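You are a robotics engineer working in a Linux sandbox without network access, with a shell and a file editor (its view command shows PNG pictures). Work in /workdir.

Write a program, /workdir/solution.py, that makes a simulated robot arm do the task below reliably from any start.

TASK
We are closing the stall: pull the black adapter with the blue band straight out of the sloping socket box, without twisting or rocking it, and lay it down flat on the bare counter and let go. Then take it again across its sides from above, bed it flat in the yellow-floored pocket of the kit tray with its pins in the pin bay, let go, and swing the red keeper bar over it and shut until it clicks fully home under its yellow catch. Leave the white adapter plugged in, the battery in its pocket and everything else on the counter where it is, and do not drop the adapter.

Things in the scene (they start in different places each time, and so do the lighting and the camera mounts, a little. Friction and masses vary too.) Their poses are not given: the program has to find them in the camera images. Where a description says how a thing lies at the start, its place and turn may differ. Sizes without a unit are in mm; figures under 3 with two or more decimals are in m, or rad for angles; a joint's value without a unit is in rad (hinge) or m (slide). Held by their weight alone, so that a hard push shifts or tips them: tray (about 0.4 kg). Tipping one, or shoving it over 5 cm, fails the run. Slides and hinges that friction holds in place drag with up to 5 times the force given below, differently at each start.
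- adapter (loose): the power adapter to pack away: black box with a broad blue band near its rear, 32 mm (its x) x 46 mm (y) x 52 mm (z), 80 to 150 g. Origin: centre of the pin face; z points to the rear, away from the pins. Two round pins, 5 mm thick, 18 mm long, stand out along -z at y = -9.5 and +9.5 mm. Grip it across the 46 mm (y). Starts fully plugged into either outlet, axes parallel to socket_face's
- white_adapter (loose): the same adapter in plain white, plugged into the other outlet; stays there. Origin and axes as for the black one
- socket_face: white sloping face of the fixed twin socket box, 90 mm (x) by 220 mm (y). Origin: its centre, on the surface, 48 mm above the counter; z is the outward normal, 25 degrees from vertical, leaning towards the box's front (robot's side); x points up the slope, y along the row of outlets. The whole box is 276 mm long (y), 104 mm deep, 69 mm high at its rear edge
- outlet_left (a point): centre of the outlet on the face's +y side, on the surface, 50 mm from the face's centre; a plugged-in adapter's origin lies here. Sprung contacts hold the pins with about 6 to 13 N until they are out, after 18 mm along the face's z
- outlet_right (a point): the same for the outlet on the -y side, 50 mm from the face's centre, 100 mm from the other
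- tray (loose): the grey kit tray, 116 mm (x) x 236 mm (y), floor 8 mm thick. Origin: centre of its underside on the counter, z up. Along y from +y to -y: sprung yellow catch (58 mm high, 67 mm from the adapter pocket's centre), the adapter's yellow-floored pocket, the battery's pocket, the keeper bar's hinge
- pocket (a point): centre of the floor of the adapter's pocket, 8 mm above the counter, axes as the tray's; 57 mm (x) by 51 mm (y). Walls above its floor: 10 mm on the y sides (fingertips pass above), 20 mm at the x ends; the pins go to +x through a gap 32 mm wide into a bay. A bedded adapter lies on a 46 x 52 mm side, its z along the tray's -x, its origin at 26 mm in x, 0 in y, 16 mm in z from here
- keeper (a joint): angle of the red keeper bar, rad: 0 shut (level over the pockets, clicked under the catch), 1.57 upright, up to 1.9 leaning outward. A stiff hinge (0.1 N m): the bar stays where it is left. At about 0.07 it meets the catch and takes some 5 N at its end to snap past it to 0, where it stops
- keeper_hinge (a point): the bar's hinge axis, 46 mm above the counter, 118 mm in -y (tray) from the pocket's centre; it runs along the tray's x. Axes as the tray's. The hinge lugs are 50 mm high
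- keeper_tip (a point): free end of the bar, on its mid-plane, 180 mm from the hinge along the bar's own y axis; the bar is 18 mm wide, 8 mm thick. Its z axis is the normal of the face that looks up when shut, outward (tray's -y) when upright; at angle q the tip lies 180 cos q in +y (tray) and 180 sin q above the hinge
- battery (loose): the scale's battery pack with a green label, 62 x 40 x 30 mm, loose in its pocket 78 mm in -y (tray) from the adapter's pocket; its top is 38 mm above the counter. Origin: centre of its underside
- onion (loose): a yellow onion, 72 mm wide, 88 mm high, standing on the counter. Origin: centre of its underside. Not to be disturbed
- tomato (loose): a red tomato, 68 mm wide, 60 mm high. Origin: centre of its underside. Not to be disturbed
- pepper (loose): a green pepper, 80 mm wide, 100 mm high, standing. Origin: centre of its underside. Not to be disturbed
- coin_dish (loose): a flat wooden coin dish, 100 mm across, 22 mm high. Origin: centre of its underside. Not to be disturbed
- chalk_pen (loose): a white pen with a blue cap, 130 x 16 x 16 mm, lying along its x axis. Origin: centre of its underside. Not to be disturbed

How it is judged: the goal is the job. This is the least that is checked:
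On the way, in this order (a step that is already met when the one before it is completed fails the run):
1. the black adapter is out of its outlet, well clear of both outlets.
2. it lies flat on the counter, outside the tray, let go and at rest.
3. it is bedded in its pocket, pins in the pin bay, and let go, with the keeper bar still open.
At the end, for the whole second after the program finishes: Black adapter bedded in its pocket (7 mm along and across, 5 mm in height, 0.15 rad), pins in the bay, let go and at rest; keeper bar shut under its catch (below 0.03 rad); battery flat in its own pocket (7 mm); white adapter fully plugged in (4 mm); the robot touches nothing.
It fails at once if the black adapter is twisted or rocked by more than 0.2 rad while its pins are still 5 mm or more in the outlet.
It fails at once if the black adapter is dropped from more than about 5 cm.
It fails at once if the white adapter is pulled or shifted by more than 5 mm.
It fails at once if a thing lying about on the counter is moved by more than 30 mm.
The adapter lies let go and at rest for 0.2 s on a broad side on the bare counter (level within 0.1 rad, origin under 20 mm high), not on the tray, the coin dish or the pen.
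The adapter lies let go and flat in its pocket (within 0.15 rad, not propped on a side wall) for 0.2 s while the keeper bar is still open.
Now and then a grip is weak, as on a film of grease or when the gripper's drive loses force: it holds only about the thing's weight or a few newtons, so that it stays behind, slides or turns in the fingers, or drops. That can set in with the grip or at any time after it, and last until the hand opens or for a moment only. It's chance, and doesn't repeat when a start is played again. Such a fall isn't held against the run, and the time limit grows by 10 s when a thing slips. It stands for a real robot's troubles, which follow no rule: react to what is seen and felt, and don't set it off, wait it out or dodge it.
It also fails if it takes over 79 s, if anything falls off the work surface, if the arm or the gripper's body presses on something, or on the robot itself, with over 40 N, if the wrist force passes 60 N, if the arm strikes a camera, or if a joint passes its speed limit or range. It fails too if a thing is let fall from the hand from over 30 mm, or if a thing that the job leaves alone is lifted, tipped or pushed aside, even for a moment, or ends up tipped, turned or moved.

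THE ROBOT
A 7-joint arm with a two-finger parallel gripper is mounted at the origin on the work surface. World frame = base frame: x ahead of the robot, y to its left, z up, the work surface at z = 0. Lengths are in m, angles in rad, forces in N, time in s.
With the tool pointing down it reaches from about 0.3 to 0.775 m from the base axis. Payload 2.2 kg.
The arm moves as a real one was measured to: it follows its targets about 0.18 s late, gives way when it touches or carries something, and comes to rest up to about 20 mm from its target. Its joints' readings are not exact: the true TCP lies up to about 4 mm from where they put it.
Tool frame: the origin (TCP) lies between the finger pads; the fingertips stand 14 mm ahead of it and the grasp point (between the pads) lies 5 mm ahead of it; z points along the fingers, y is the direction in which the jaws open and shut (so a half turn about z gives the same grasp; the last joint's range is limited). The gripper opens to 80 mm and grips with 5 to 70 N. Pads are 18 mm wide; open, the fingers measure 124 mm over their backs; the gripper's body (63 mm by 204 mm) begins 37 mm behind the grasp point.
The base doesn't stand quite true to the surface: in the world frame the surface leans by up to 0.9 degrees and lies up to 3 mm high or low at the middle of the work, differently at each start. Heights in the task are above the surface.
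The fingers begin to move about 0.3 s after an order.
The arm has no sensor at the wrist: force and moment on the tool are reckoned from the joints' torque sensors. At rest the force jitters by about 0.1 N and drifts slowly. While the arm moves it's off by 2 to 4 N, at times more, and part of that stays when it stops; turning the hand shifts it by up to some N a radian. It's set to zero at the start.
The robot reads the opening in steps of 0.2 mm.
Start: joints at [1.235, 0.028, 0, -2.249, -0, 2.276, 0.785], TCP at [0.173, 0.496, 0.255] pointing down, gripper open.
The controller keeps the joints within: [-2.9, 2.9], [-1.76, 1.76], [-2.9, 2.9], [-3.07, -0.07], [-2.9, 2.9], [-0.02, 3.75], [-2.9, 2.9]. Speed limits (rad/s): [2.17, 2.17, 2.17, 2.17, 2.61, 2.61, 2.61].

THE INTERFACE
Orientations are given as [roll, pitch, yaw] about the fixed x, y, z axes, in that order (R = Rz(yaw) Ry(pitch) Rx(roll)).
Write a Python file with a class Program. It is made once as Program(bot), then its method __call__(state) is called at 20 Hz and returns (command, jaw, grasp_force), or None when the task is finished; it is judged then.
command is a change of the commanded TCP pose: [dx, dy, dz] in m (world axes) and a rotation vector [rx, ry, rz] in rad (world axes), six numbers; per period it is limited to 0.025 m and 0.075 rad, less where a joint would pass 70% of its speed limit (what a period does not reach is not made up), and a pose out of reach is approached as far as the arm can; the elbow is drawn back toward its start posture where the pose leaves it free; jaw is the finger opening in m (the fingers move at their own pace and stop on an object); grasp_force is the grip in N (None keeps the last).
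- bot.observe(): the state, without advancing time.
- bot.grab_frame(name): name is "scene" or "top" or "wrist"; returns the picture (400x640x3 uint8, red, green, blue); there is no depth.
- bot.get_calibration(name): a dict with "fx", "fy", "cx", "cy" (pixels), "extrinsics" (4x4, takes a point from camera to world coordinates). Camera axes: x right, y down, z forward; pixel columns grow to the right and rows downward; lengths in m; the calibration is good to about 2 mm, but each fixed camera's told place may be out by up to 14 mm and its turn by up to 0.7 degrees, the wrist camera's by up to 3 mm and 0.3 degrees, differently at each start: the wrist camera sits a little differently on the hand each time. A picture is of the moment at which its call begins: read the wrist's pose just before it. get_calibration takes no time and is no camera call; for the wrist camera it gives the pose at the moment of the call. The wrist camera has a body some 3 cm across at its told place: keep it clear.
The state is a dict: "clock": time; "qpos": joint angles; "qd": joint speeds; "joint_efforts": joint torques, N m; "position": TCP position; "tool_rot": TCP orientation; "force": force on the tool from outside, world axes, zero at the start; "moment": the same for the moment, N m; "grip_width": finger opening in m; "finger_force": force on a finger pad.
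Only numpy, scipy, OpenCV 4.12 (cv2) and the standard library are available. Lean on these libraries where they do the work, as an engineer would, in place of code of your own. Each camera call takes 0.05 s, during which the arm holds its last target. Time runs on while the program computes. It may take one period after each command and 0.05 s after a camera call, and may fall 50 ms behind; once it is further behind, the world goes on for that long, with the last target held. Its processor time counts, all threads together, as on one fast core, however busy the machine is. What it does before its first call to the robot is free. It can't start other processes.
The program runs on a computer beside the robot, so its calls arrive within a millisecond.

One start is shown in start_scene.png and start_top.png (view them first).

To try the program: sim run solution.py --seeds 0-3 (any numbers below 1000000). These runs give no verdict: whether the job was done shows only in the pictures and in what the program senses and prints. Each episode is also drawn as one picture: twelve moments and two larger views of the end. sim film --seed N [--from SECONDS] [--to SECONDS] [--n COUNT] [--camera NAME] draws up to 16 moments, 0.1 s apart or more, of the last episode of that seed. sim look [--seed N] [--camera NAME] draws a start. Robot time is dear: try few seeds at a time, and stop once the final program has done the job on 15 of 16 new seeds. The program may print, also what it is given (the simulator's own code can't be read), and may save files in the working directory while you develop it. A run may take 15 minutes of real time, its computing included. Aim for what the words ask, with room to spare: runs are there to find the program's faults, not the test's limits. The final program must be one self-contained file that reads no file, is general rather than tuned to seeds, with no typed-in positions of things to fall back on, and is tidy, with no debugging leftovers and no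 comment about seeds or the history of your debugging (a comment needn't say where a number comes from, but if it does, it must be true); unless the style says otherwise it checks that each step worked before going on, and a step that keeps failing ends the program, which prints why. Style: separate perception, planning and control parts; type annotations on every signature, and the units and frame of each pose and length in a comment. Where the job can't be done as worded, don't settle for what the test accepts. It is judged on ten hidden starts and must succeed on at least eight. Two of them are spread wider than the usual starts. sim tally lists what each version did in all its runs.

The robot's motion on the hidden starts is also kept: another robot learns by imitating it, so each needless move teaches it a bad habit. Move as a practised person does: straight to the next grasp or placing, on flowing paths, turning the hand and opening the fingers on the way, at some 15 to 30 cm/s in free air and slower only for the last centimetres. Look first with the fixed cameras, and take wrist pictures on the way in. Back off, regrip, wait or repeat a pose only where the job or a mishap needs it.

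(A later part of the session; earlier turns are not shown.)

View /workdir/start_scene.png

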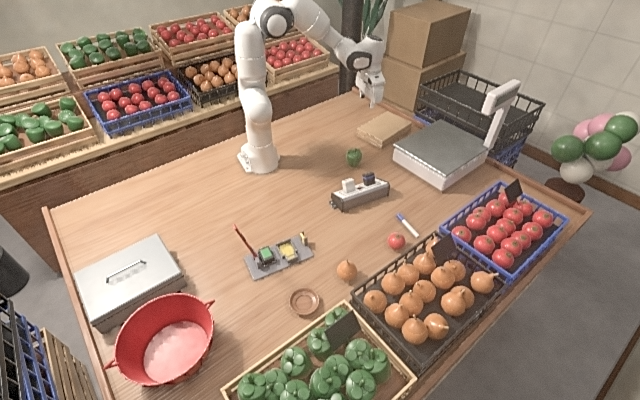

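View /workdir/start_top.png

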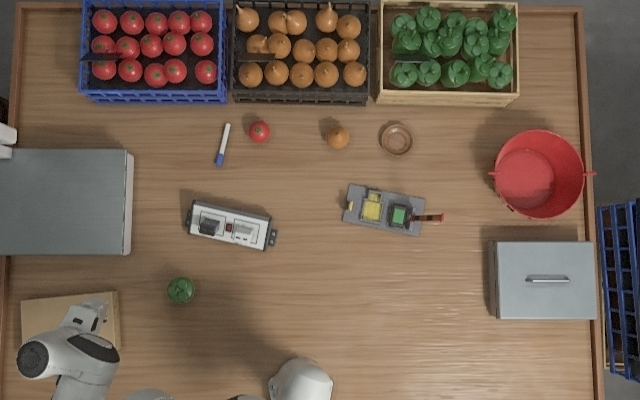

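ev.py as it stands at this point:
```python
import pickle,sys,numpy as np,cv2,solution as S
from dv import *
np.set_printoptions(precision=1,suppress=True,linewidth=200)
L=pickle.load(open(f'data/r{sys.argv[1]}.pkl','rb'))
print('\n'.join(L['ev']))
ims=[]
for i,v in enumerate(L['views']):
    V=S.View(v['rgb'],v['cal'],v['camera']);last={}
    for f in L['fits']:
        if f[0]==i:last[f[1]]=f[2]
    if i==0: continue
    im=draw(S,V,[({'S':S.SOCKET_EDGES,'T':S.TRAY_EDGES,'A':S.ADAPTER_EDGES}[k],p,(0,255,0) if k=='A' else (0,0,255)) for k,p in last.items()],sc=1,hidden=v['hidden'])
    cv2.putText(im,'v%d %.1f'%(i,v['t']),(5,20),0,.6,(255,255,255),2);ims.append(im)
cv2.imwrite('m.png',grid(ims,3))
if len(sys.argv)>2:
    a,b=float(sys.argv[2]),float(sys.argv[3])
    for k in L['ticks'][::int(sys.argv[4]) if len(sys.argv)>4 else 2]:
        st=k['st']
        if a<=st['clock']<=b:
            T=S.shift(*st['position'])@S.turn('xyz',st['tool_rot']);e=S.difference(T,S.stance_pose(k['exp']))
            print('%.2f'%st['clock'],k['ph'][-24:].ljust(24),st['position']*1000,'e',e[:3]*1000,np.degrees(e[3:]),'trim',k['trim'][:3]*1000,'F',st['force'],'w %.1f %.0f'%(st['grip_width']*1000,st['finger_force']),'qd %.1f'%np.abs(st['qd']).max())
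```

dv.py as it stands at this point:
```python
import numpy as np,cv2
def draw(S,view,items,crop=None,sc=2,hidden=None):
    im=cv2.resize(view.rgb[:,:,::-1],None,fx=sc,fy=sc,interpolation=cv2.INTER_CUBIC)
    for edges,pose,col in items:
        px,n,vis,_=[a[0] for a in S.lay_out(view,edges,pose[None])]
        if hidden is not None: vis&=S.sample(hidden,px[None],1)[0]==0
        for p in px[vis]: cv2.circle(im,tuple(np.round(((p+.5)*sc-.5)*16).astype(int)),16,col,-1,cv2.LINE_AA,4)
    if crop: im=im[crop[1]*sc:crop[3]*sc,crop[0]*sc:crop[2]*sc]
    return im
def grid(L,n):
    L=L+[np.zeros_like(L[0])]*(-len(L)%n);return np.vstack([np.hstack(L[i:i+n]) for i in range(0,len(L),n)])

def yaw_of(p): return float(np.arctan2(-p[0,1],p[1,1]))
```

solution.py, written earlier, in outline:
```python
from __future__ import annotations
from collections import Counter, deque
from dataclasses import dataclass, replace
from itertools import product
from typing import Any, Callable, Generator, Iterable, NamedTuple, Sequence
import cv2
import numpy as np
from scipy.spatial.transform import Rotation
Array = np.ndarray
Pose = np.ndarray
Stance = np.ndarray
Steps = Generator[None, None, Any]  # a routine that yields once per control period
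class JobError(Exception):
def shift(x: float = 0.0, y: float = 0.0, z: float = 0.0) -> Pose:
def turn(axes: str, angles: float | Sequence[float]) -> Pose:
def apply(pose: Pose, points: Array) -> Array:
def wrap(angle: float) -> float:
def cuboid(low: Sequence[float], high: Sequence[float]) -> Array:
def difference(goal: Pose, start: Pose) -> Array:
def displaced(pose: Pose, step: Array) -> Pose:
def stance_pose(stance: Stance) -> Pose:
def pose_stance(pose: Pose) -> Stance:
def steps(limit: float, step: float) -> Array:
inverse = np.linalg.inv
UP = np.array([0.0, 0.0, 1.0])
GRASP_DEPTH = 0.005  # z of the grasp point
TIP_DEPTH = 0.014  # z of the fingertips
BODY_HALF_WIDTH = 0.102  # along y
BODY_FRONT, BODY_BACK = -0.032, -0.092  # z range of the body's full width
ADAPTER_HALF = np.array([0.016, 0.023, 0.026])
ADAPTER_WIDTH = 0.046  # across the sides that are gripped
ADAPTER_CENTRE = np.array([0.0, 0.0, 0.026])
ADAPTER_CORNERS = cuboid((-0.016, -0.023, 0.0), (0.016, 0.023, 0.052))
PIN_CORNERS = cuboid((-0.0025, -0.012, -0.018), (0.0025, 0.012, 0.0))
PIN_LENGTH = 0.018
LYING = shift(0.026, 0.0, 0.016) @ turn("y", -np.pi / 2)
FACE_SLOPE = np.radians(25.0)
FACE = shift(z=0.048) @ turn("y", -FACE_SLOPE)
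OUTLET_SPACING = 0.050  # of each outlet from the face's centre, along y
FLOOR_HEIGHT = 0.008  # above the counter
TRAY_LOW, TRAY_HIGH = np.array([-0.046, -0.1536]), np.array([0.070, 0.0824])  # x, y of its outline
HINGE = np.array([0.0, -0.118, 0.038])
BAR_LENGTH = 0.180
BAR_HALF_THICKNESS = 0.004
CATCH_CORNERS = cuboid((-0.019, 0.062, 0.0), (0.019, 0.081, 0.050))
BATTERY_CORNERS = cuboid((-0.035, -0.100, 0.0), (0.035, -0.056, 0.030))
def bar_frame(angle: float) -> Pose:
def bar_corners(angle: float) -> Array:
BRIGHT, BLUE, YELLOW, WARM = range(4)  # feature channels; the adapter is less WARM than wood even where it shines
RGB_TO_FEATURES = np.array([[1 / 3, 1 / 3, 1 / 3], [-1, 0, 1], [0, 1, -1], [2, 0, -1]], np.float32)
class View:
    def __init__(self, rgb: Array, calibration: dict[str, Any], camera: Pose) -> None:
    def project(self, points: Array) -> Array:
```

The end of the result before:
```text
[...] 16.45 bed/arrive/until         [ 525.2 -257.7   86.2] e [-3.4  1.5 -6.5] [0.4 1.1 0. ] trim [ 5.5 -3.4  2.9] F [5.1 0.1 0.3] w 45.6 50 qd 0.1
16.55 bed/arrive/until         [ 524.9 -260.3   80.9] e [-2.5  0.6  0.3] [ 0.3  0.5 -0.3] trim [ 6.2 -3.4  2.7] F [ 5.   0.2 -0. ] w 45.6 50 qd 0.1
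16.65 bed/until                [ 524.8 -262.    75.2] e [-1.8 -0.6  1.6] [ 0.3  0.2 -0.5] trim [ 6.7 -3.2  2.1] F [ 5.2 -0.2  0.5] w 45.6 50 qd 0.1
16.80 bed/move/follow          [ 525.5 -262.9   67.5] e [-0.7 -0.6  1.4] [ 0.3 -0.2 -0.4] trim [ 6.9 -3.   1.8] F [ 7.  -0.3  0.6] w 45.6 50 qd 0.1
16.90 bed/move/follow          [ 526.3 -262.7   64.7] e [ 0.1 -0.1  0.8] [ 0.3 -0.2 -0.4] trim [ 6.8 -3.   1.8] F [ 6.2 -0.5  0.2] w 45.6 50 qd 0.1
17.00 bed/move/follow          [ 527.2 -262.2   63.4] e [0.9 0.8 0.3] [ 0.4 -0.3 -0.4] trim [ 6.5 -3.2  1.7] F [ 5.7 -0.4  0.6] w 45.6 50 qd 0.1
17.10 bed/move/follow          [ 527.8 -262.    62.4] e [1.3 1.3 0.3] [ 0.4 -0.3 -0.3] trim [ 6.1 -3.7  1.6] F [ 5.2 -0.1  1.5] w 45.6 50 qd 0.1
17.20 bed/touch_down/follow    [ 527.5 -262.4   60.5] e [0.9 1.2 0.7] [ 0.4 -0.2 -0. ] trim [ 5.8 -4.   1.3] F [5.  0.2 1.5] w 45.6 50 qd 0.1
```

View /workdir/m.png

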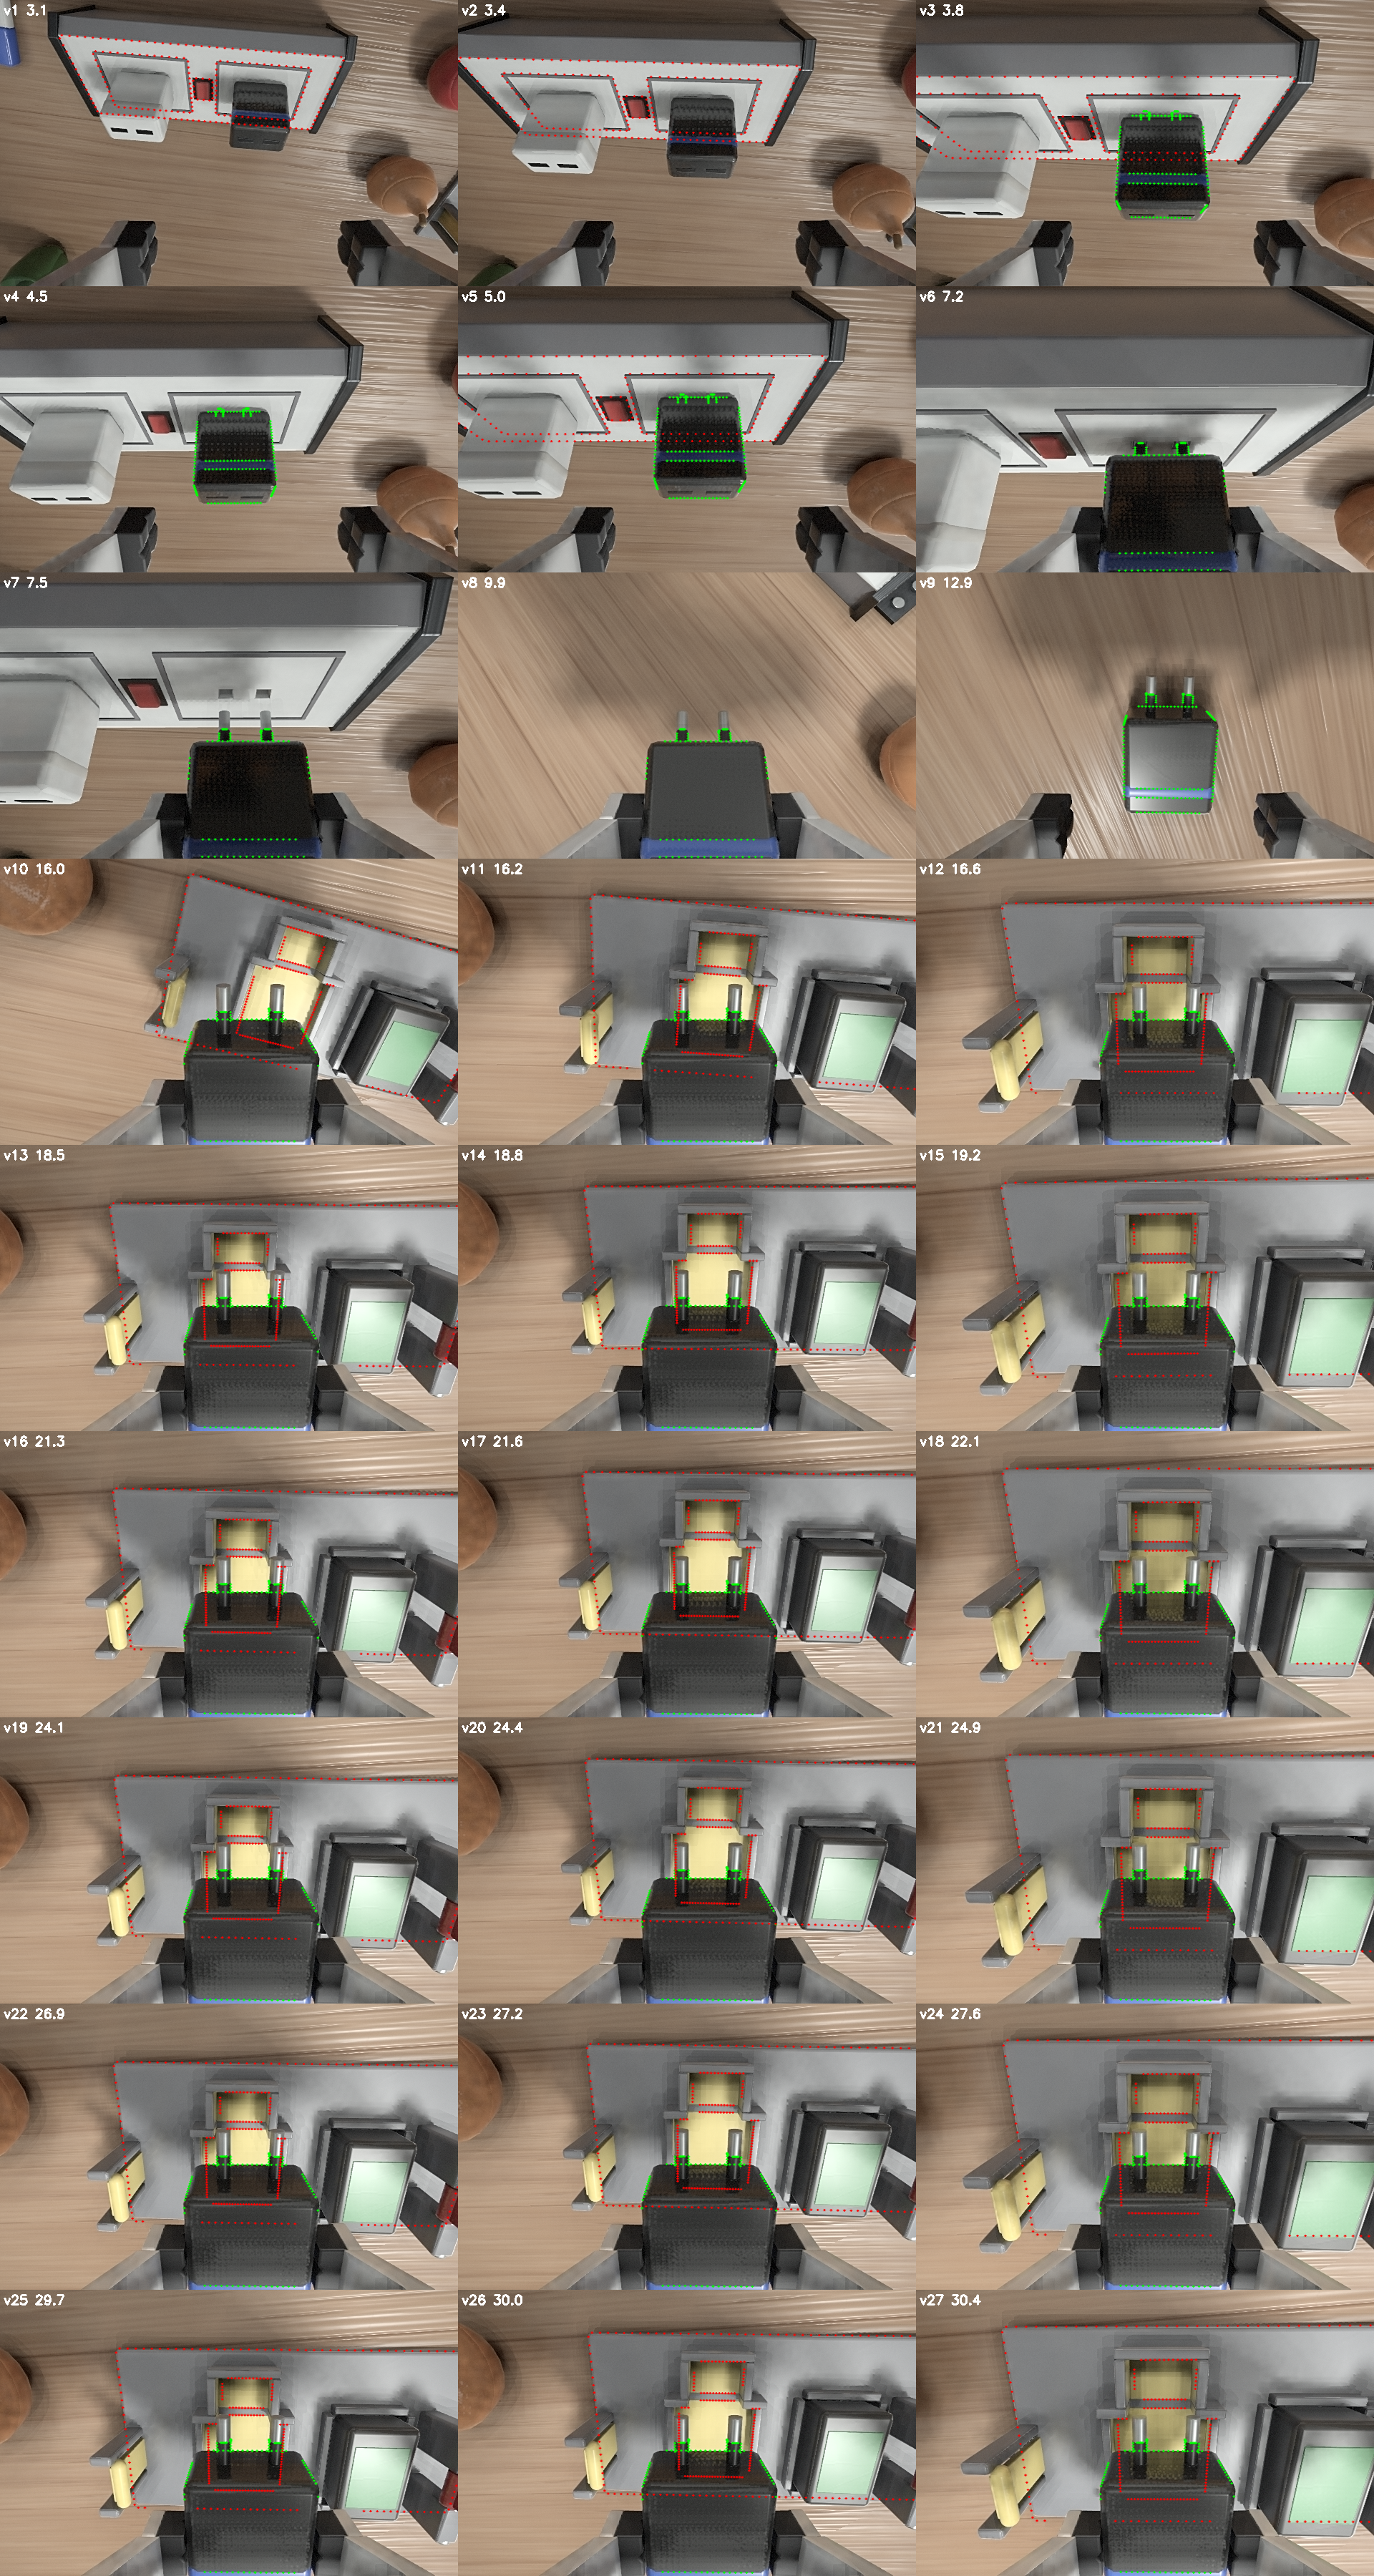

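```bash
cd /workdir; python3 ev.py 101 17.0 17.9 1 | grep ' e \[' | cut -c1-170;python3 ev.py 101 31.0 31.8 1 | grep ' e \[' | cut -c1-170; python3 ev.py 102 | grep -e keeper -e bedded; cat > t8.py <<'E'
import pickle,sys,numpy as np,cv2,solution as S
from solution import *
from dv import *
np.set_printoptions(precision=2,suppress=True,linewidth=200)
ims=[]
for a in sys.argv[1:]:
    s,i=a.split(':');i=int(i);L=pickle.load(open(f'data/r{s}.pkl','rb'));v=L['views'][i];V=View(v['rgb'],v['cal'],v['camera']);V.hidden=v['hidden']
    A=[f for f in L['fits'] if f[0]==i and f[1]=='A'][-1][2];P=[f for f in L['fits'] if f[0]==i and f[1]=='T'][-1][2]
    print(a,'mount',(inverse(v['tool'])@v['camera'])[:3,3]*1000,Rotation.from_matrix((inverse(v['tool'])@v['camera'])[:3,:3]).as_euler('xyz',True),'told',(inverse(v['tool'])@np.array(v['cal']['extrinsics']))[:3,3]*1000, 'ad in pocket',apply(inverse(P)@A,ADAPTER_CENTRE)*1000)
    ims.append(draw(S,V,[(ADAPTER_EDGES,A,(0,255,0)),(TRAY_EDGES,P,(0,0,255))],crop=(30,40,480,400),sc=2,hidden=V.hidden))
cv2.imwrite('m.png',grid(ims,2))
E
python3 t8.py 101:12 101:27 102:10 25:11
```

View /workdir/m.png

```text
17.00 bed/move/follow          [ 527.2 -262.2   63.4] e [0.9 0.8 0.3] [ 0.4 -0.3 -0.4] trim [ 6.5 -3.2  1.7] F [ 5.7 -0.4  0.6] w 45.6 50 qd 0.1
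17.05 bed/move/follow          [ 527.6 -262.    62.9] e [1.2 1.1 0.2] [ 0.4 -0.3 -0.3] trim [ 6.3 -3.4  1.7] F [ 5.2 -0.4  1. ] w 45.6 50 qd 0.1
17.10 bed/move/follow          [ 527.8 -262.    62.4] e [1.3 1.3 0.3] [ 0.4 -0.3 -0.3] trim [ 6.1 -3.7  1.6] F [ 5.2 -0.1  1.5] w 45.6 50 qd 0.1
17.15 bed/touch_down/follow    [ 527.7 -262.1   61.6] e [1.2 1.3 0.5] [ 0.4 -0.3 -0.1] trim [ 5.9 -3.8  1.5] F [5.1 0.3 1.5] w 45.6 50 qd 0.1
17.20 bed/touch_down/follow    [ 527.5 -262.4   60.5] e [0.9 1.2 0.7] [ 0.4 -0.2 -0. ] trim [ 5.8 -4.   1.3] F [5.  0.2 1.5] w 45.6 50 qd 0.1
17.25 bed/touch_down/follow    [ 527.2 -262.7   59.1] e [0.6 1.  0.9] [ 0.3 -0.2  0.1] trim [ 5.8 -4.1  1.2] F [4.9 0.2 1.2] w 45.6 50 qd 0.1
17.30 bed/touch_down/follow    [ 526.9 -263.    57.4] e [0.3 0.7 0.9] [ 0.3 -0.2  0.2] trim [ 5.8 -4.2  1. ] F [4.9 0.2 1.8] w 45.6 50 qd 0.1
17.35 bed/touch_down/follow    [ 526.6 -263.3   55.4] e [-0.   0.4  0.9] [ 0.2 -0.1  0.2] trim [ 5.8 -4.2  0.9] F [4.9 0.6 1.5] w 45.6 50 qd 0.1
17.40 bed/touch_down/follow    [ 526.3 -263.6   53.3] e [-0.3  0.1  0.7] [ 0.2 -0.1  0.2] trim [ 5.9 -4.2  0.8] F [5.3 0.3 2. ] w 45.6 50 qd 0.1
17.45 bed/touch_down/follow    [ 526.2 -263.7   51.2] e [-0.5 -0.   0.5] [ 0.1 -0.1  0.1] trim [ 6.  -4.1  0.8] F [4.7 0.2 2.2] w 45.6 50 qd 0.1
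17.50 bed/touch_down/follow    [ 526.1 -263.8   49.1] e [-0.5 -0.1  0.2] [ 0.1 -0.   0.1] trim [ 6.1 -4.1  0.8] F [4.5 0.4 1.7] w 45.6 50 qd 0.1
17.55 bed/move/follow          [ 526.1 -263.8   47.1] e [-0.5 -0.2 -0.1] [ 0.  -0.   0.1] trim [ 6.2 -4.1  0.9] F [ 0.9  2.8 12.4] w 45.6 50 qd 0.1
17.60 bed/move/follow          [ 527.  -264.2   47.4] e [ 0.4 -0.5  1.7] [-0.1 -0.2  0. ] trim [ 6.  -4.   0.4] F [4.2 0.6 3. ] w 45.6 50 qd 0.1
17.65 bed/move/follow          [ 527.5 -264.3   47.3] e [ 0.9 -0.6  3.1] [-0.1 -0.2 -0. ] trim [ 5.8 -3.9 -0.2] F [3.3 1.  3.8] w 45.6 50 qd 0.1
17.70 bed/move/follow          [ 527.7 -264.4   47.4] e [ 1.1 -0.7  4.6] [-0.1 -0.2 -0. ] trim [ 5.5 -3.8 -0.6] F [3.9 0.8 2.3] w 45.6 50 qd 0.1
17.75 bed/move/follow          [ 527.7 -264.5   47.4] e [ 1.6 -0.6  0.2] [-0.2 -0.2 -0. ] trim [ 5.3 -3.7 -0.7] F [3.9 0.9 2.2] w 45.6 50 qd 0.1
17.80 bed/move/follow          [ 527.7 -264.5   47.4] e [ 1.6 -0.6  0. ] [-0.2 -0.2  0. ] trim [ 5.1 -3.6 -0.4] F [3.7 1.  3. ] w 45.6 50 qd 0.1
17.85 bed/move/follow          [ 527.8 -264.5   47.3] e [ 1.7 -0.7 -0.5] [-0.2 -0.1  0. ] trim [ 4.8 -3.5 -0.2] F [3.5 1.1 3.2] w 45.6 50 qd 0.1
17.90 bed/move/follow          [ 527.8 -264.5   47.4] e [ 1.7 -0.7 -1.4] [-0.2 -0.1  0. ] trim [ 4.5 -3.4  0.1] F [3.4 0.9 2.8] w 45.6 50 qd 0.1
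31.00 bed/move/follow          [ 526.5 -265.4   63.7] e [-0.6 -1.   1.4] [-0.2  0.1 -0.3] trim [ 5.4 -5.3  0.6] F [ 3.2  0.9 -0.7] w 45.6 50 qd 0.0
31.05 bed/move/follow          [ 526.6 -265.5   63. ] e [-0.5 -1.2  1. ] [-0.2  0.2 -0.3] trim [ 5.5 -5.1  0.5] F [ 3.3  0.4 -0.7] w 45.6 50 qd 0.0
31.10 bed/move/follow          [ 526.8 -265.4   62.2] e [-0.4 -1.1  0.6] [-0.2  0.2 -0.3] trim [ 5.5 -4.9  0.5] F [ 3.7  0.3 -0.3] w 45.6 50 qd 0.0
31.15 bed/move/follow          [ 526.8 -265.2   61.2] e [-0.3 -1.   0.2] [-0.2  0.2 -0.3] trim [ 5.6 -4.8  0.5] F [ 4.  -0.1 -0.4] w 45.6 50 qd 0.0
31.20 bed/touch_down/follow    [ 526.9 -264.9   60.1] e [-0.2 -0.7 -0.1] [-0.2  0.2 -0.2] trim [ 5.6 -4.8  0.5] F [ 4.3 -0.4 -0.5] w 45.6 50 qd 0.1
31.25 bed/touch_down/follow    [ 526.9 -264.6   58.7] e [-0.2 -0.5 -0.4] [-0.2  0.2 -0.2] trim [ 5.6 -4.7  0.6] F [ 4.   0.  -0.8] w 45.6 50 qd 0.1
31.30 bed/touch_down/follow    [ 527.  -264.3   57.1] e [-0.2 -0.2 -0.5] [-0.2  0.2 -0.1] trim [ 5.6 -4.7  0.7] F [ 4.3  0.6 -0.7] w 45.6 50 qd 0.1
31.35 bed/touch_down/follow    [ 527.  -264.1   55.3] e [-0.1  0.1 -0.6] [-0.2  0.2 -0. ] trim [ 5.7 -4.8  0.8] F [ 4.5  0.8 -0.6] w 45.6 50 qd 0.1
31.40 bed/touch_down/follow    [ 527.  -263.9   53.4] e [-0.1  0.2 -0.6] [-0.2  0.1 -0. ] trim [ 5.7 -4.8  0.8] F [ 4.9  1.1 -0.6] w 45.6 50 qd 0.1
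31.45 bed/touch_down/follow    [ 527.  -263.7   51.4] e [-0.1  0.3 -0.6] [-0.2  0.1  0. ] trim [ 5.7 -4.9  0.9] F [ 4.4  1.  -0.9] w 45.6 50 qd 0.1
31.50 bed/touch_down/follow    [ 527.  -263.6   49.5] e [-0.   0.4 -0.6] [-0.2  0.1  0. ] trim [ 5.7 -5.   1. ] F [ 4.1  1.5 -0.5] w 45.6 50 qd 0.1
31.55 bed/move/follow          [ 527.1 -263.6   47.7] e [-0.   0.4 -0.6] [-0.2  0.1  0. ] trim [ 5.7 -5.   1.1] F [2.5 2.  4.9] w 45.6 50 qd 0.1
31.60 bed/move/follow          [ 527.7 -263.9   47.6] e [0.7 0.  1. ] [-0.2 -0.   0. ] trim [ 5.5 -5.   0.8] F [3.7 1.2 2.1] w 45.6 50 qd 0.0
31.65 bed/move/follow          [ 528.2 -264.1   47.9] e [ 1.2 -0.2  2.8] [-0.3 -0.1  0. ] trim [ 5.3 -4.9  0.2] F [4.  1.  0.2] w 45.6 50 qd 0.0
31.70 bed/move/follow          [ 528.3 -264.2   48. ] e [ 1.3 -0.3  4.4] [-0.3 -0.1  0. ] trim [ 5.  -4.8 -0.2] F [ 4.   1.  -0.4] w 45.6 50 qd 0.0
31.75 bed/move/follow          [ 528.4 -264.3   48. ] e [ 1.4 -0.7  0.3] [-0.3 -0.1  0. ] trim [ 4.8 -4.7 -0.3] F [ 3.9  0.9 -0.7] w 45.6 50 qd 0.0
31.80 bed/move/follow          [ 528.4 -264.3   48. ] e [ 1.3 -0.7  0.1] [-0.2 -0.2 -0. ] trim [ 4.7 -4.6 -0.1] F [ 4.   0.9 -0.7] w 45.6 50 qd 0.0
0.00 v0 keeper_angle 7ms 1.499999999999998
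17.06 v11 bedded_adapter 11ms sup 0.81 n 78 [ 443.3 -144.7   20.4] zaxis [-0.971 -0.239  0.014]
17.06 == ['approach_keeper']
18.36 == ['shut_keeper']
23.71 v12 update_keeper 0ms -0.041
101:12 mount [ 71.03  -8.1  -77.76] [-19.11   0.03  89.98] told [ 70.4   -7.01 -75.29] ad in pocket [-2.01  1.58 52.61]
101:27 mount [ 71.03  -8.1  -77.76] [-19.11   0.03  89.98] told [ 70.5   -6.6  -76.23] ad in pocket [-5.72  2.69 50.44]
102:10 mount [ 69.03  -7.18 -81.38] [-19.11   0.03  89.98] told [ 70.53  -7.81 -75.18] ad in pocket [-0.13 -2.83 53.34]
25:11 mount [ 71.32  -6.23 -78.37] [-19.11   0.03  89.98] told [ 71.43  -7.5  -74.7 ] ad in pocket [-3.92 -1.24 51.75]
```

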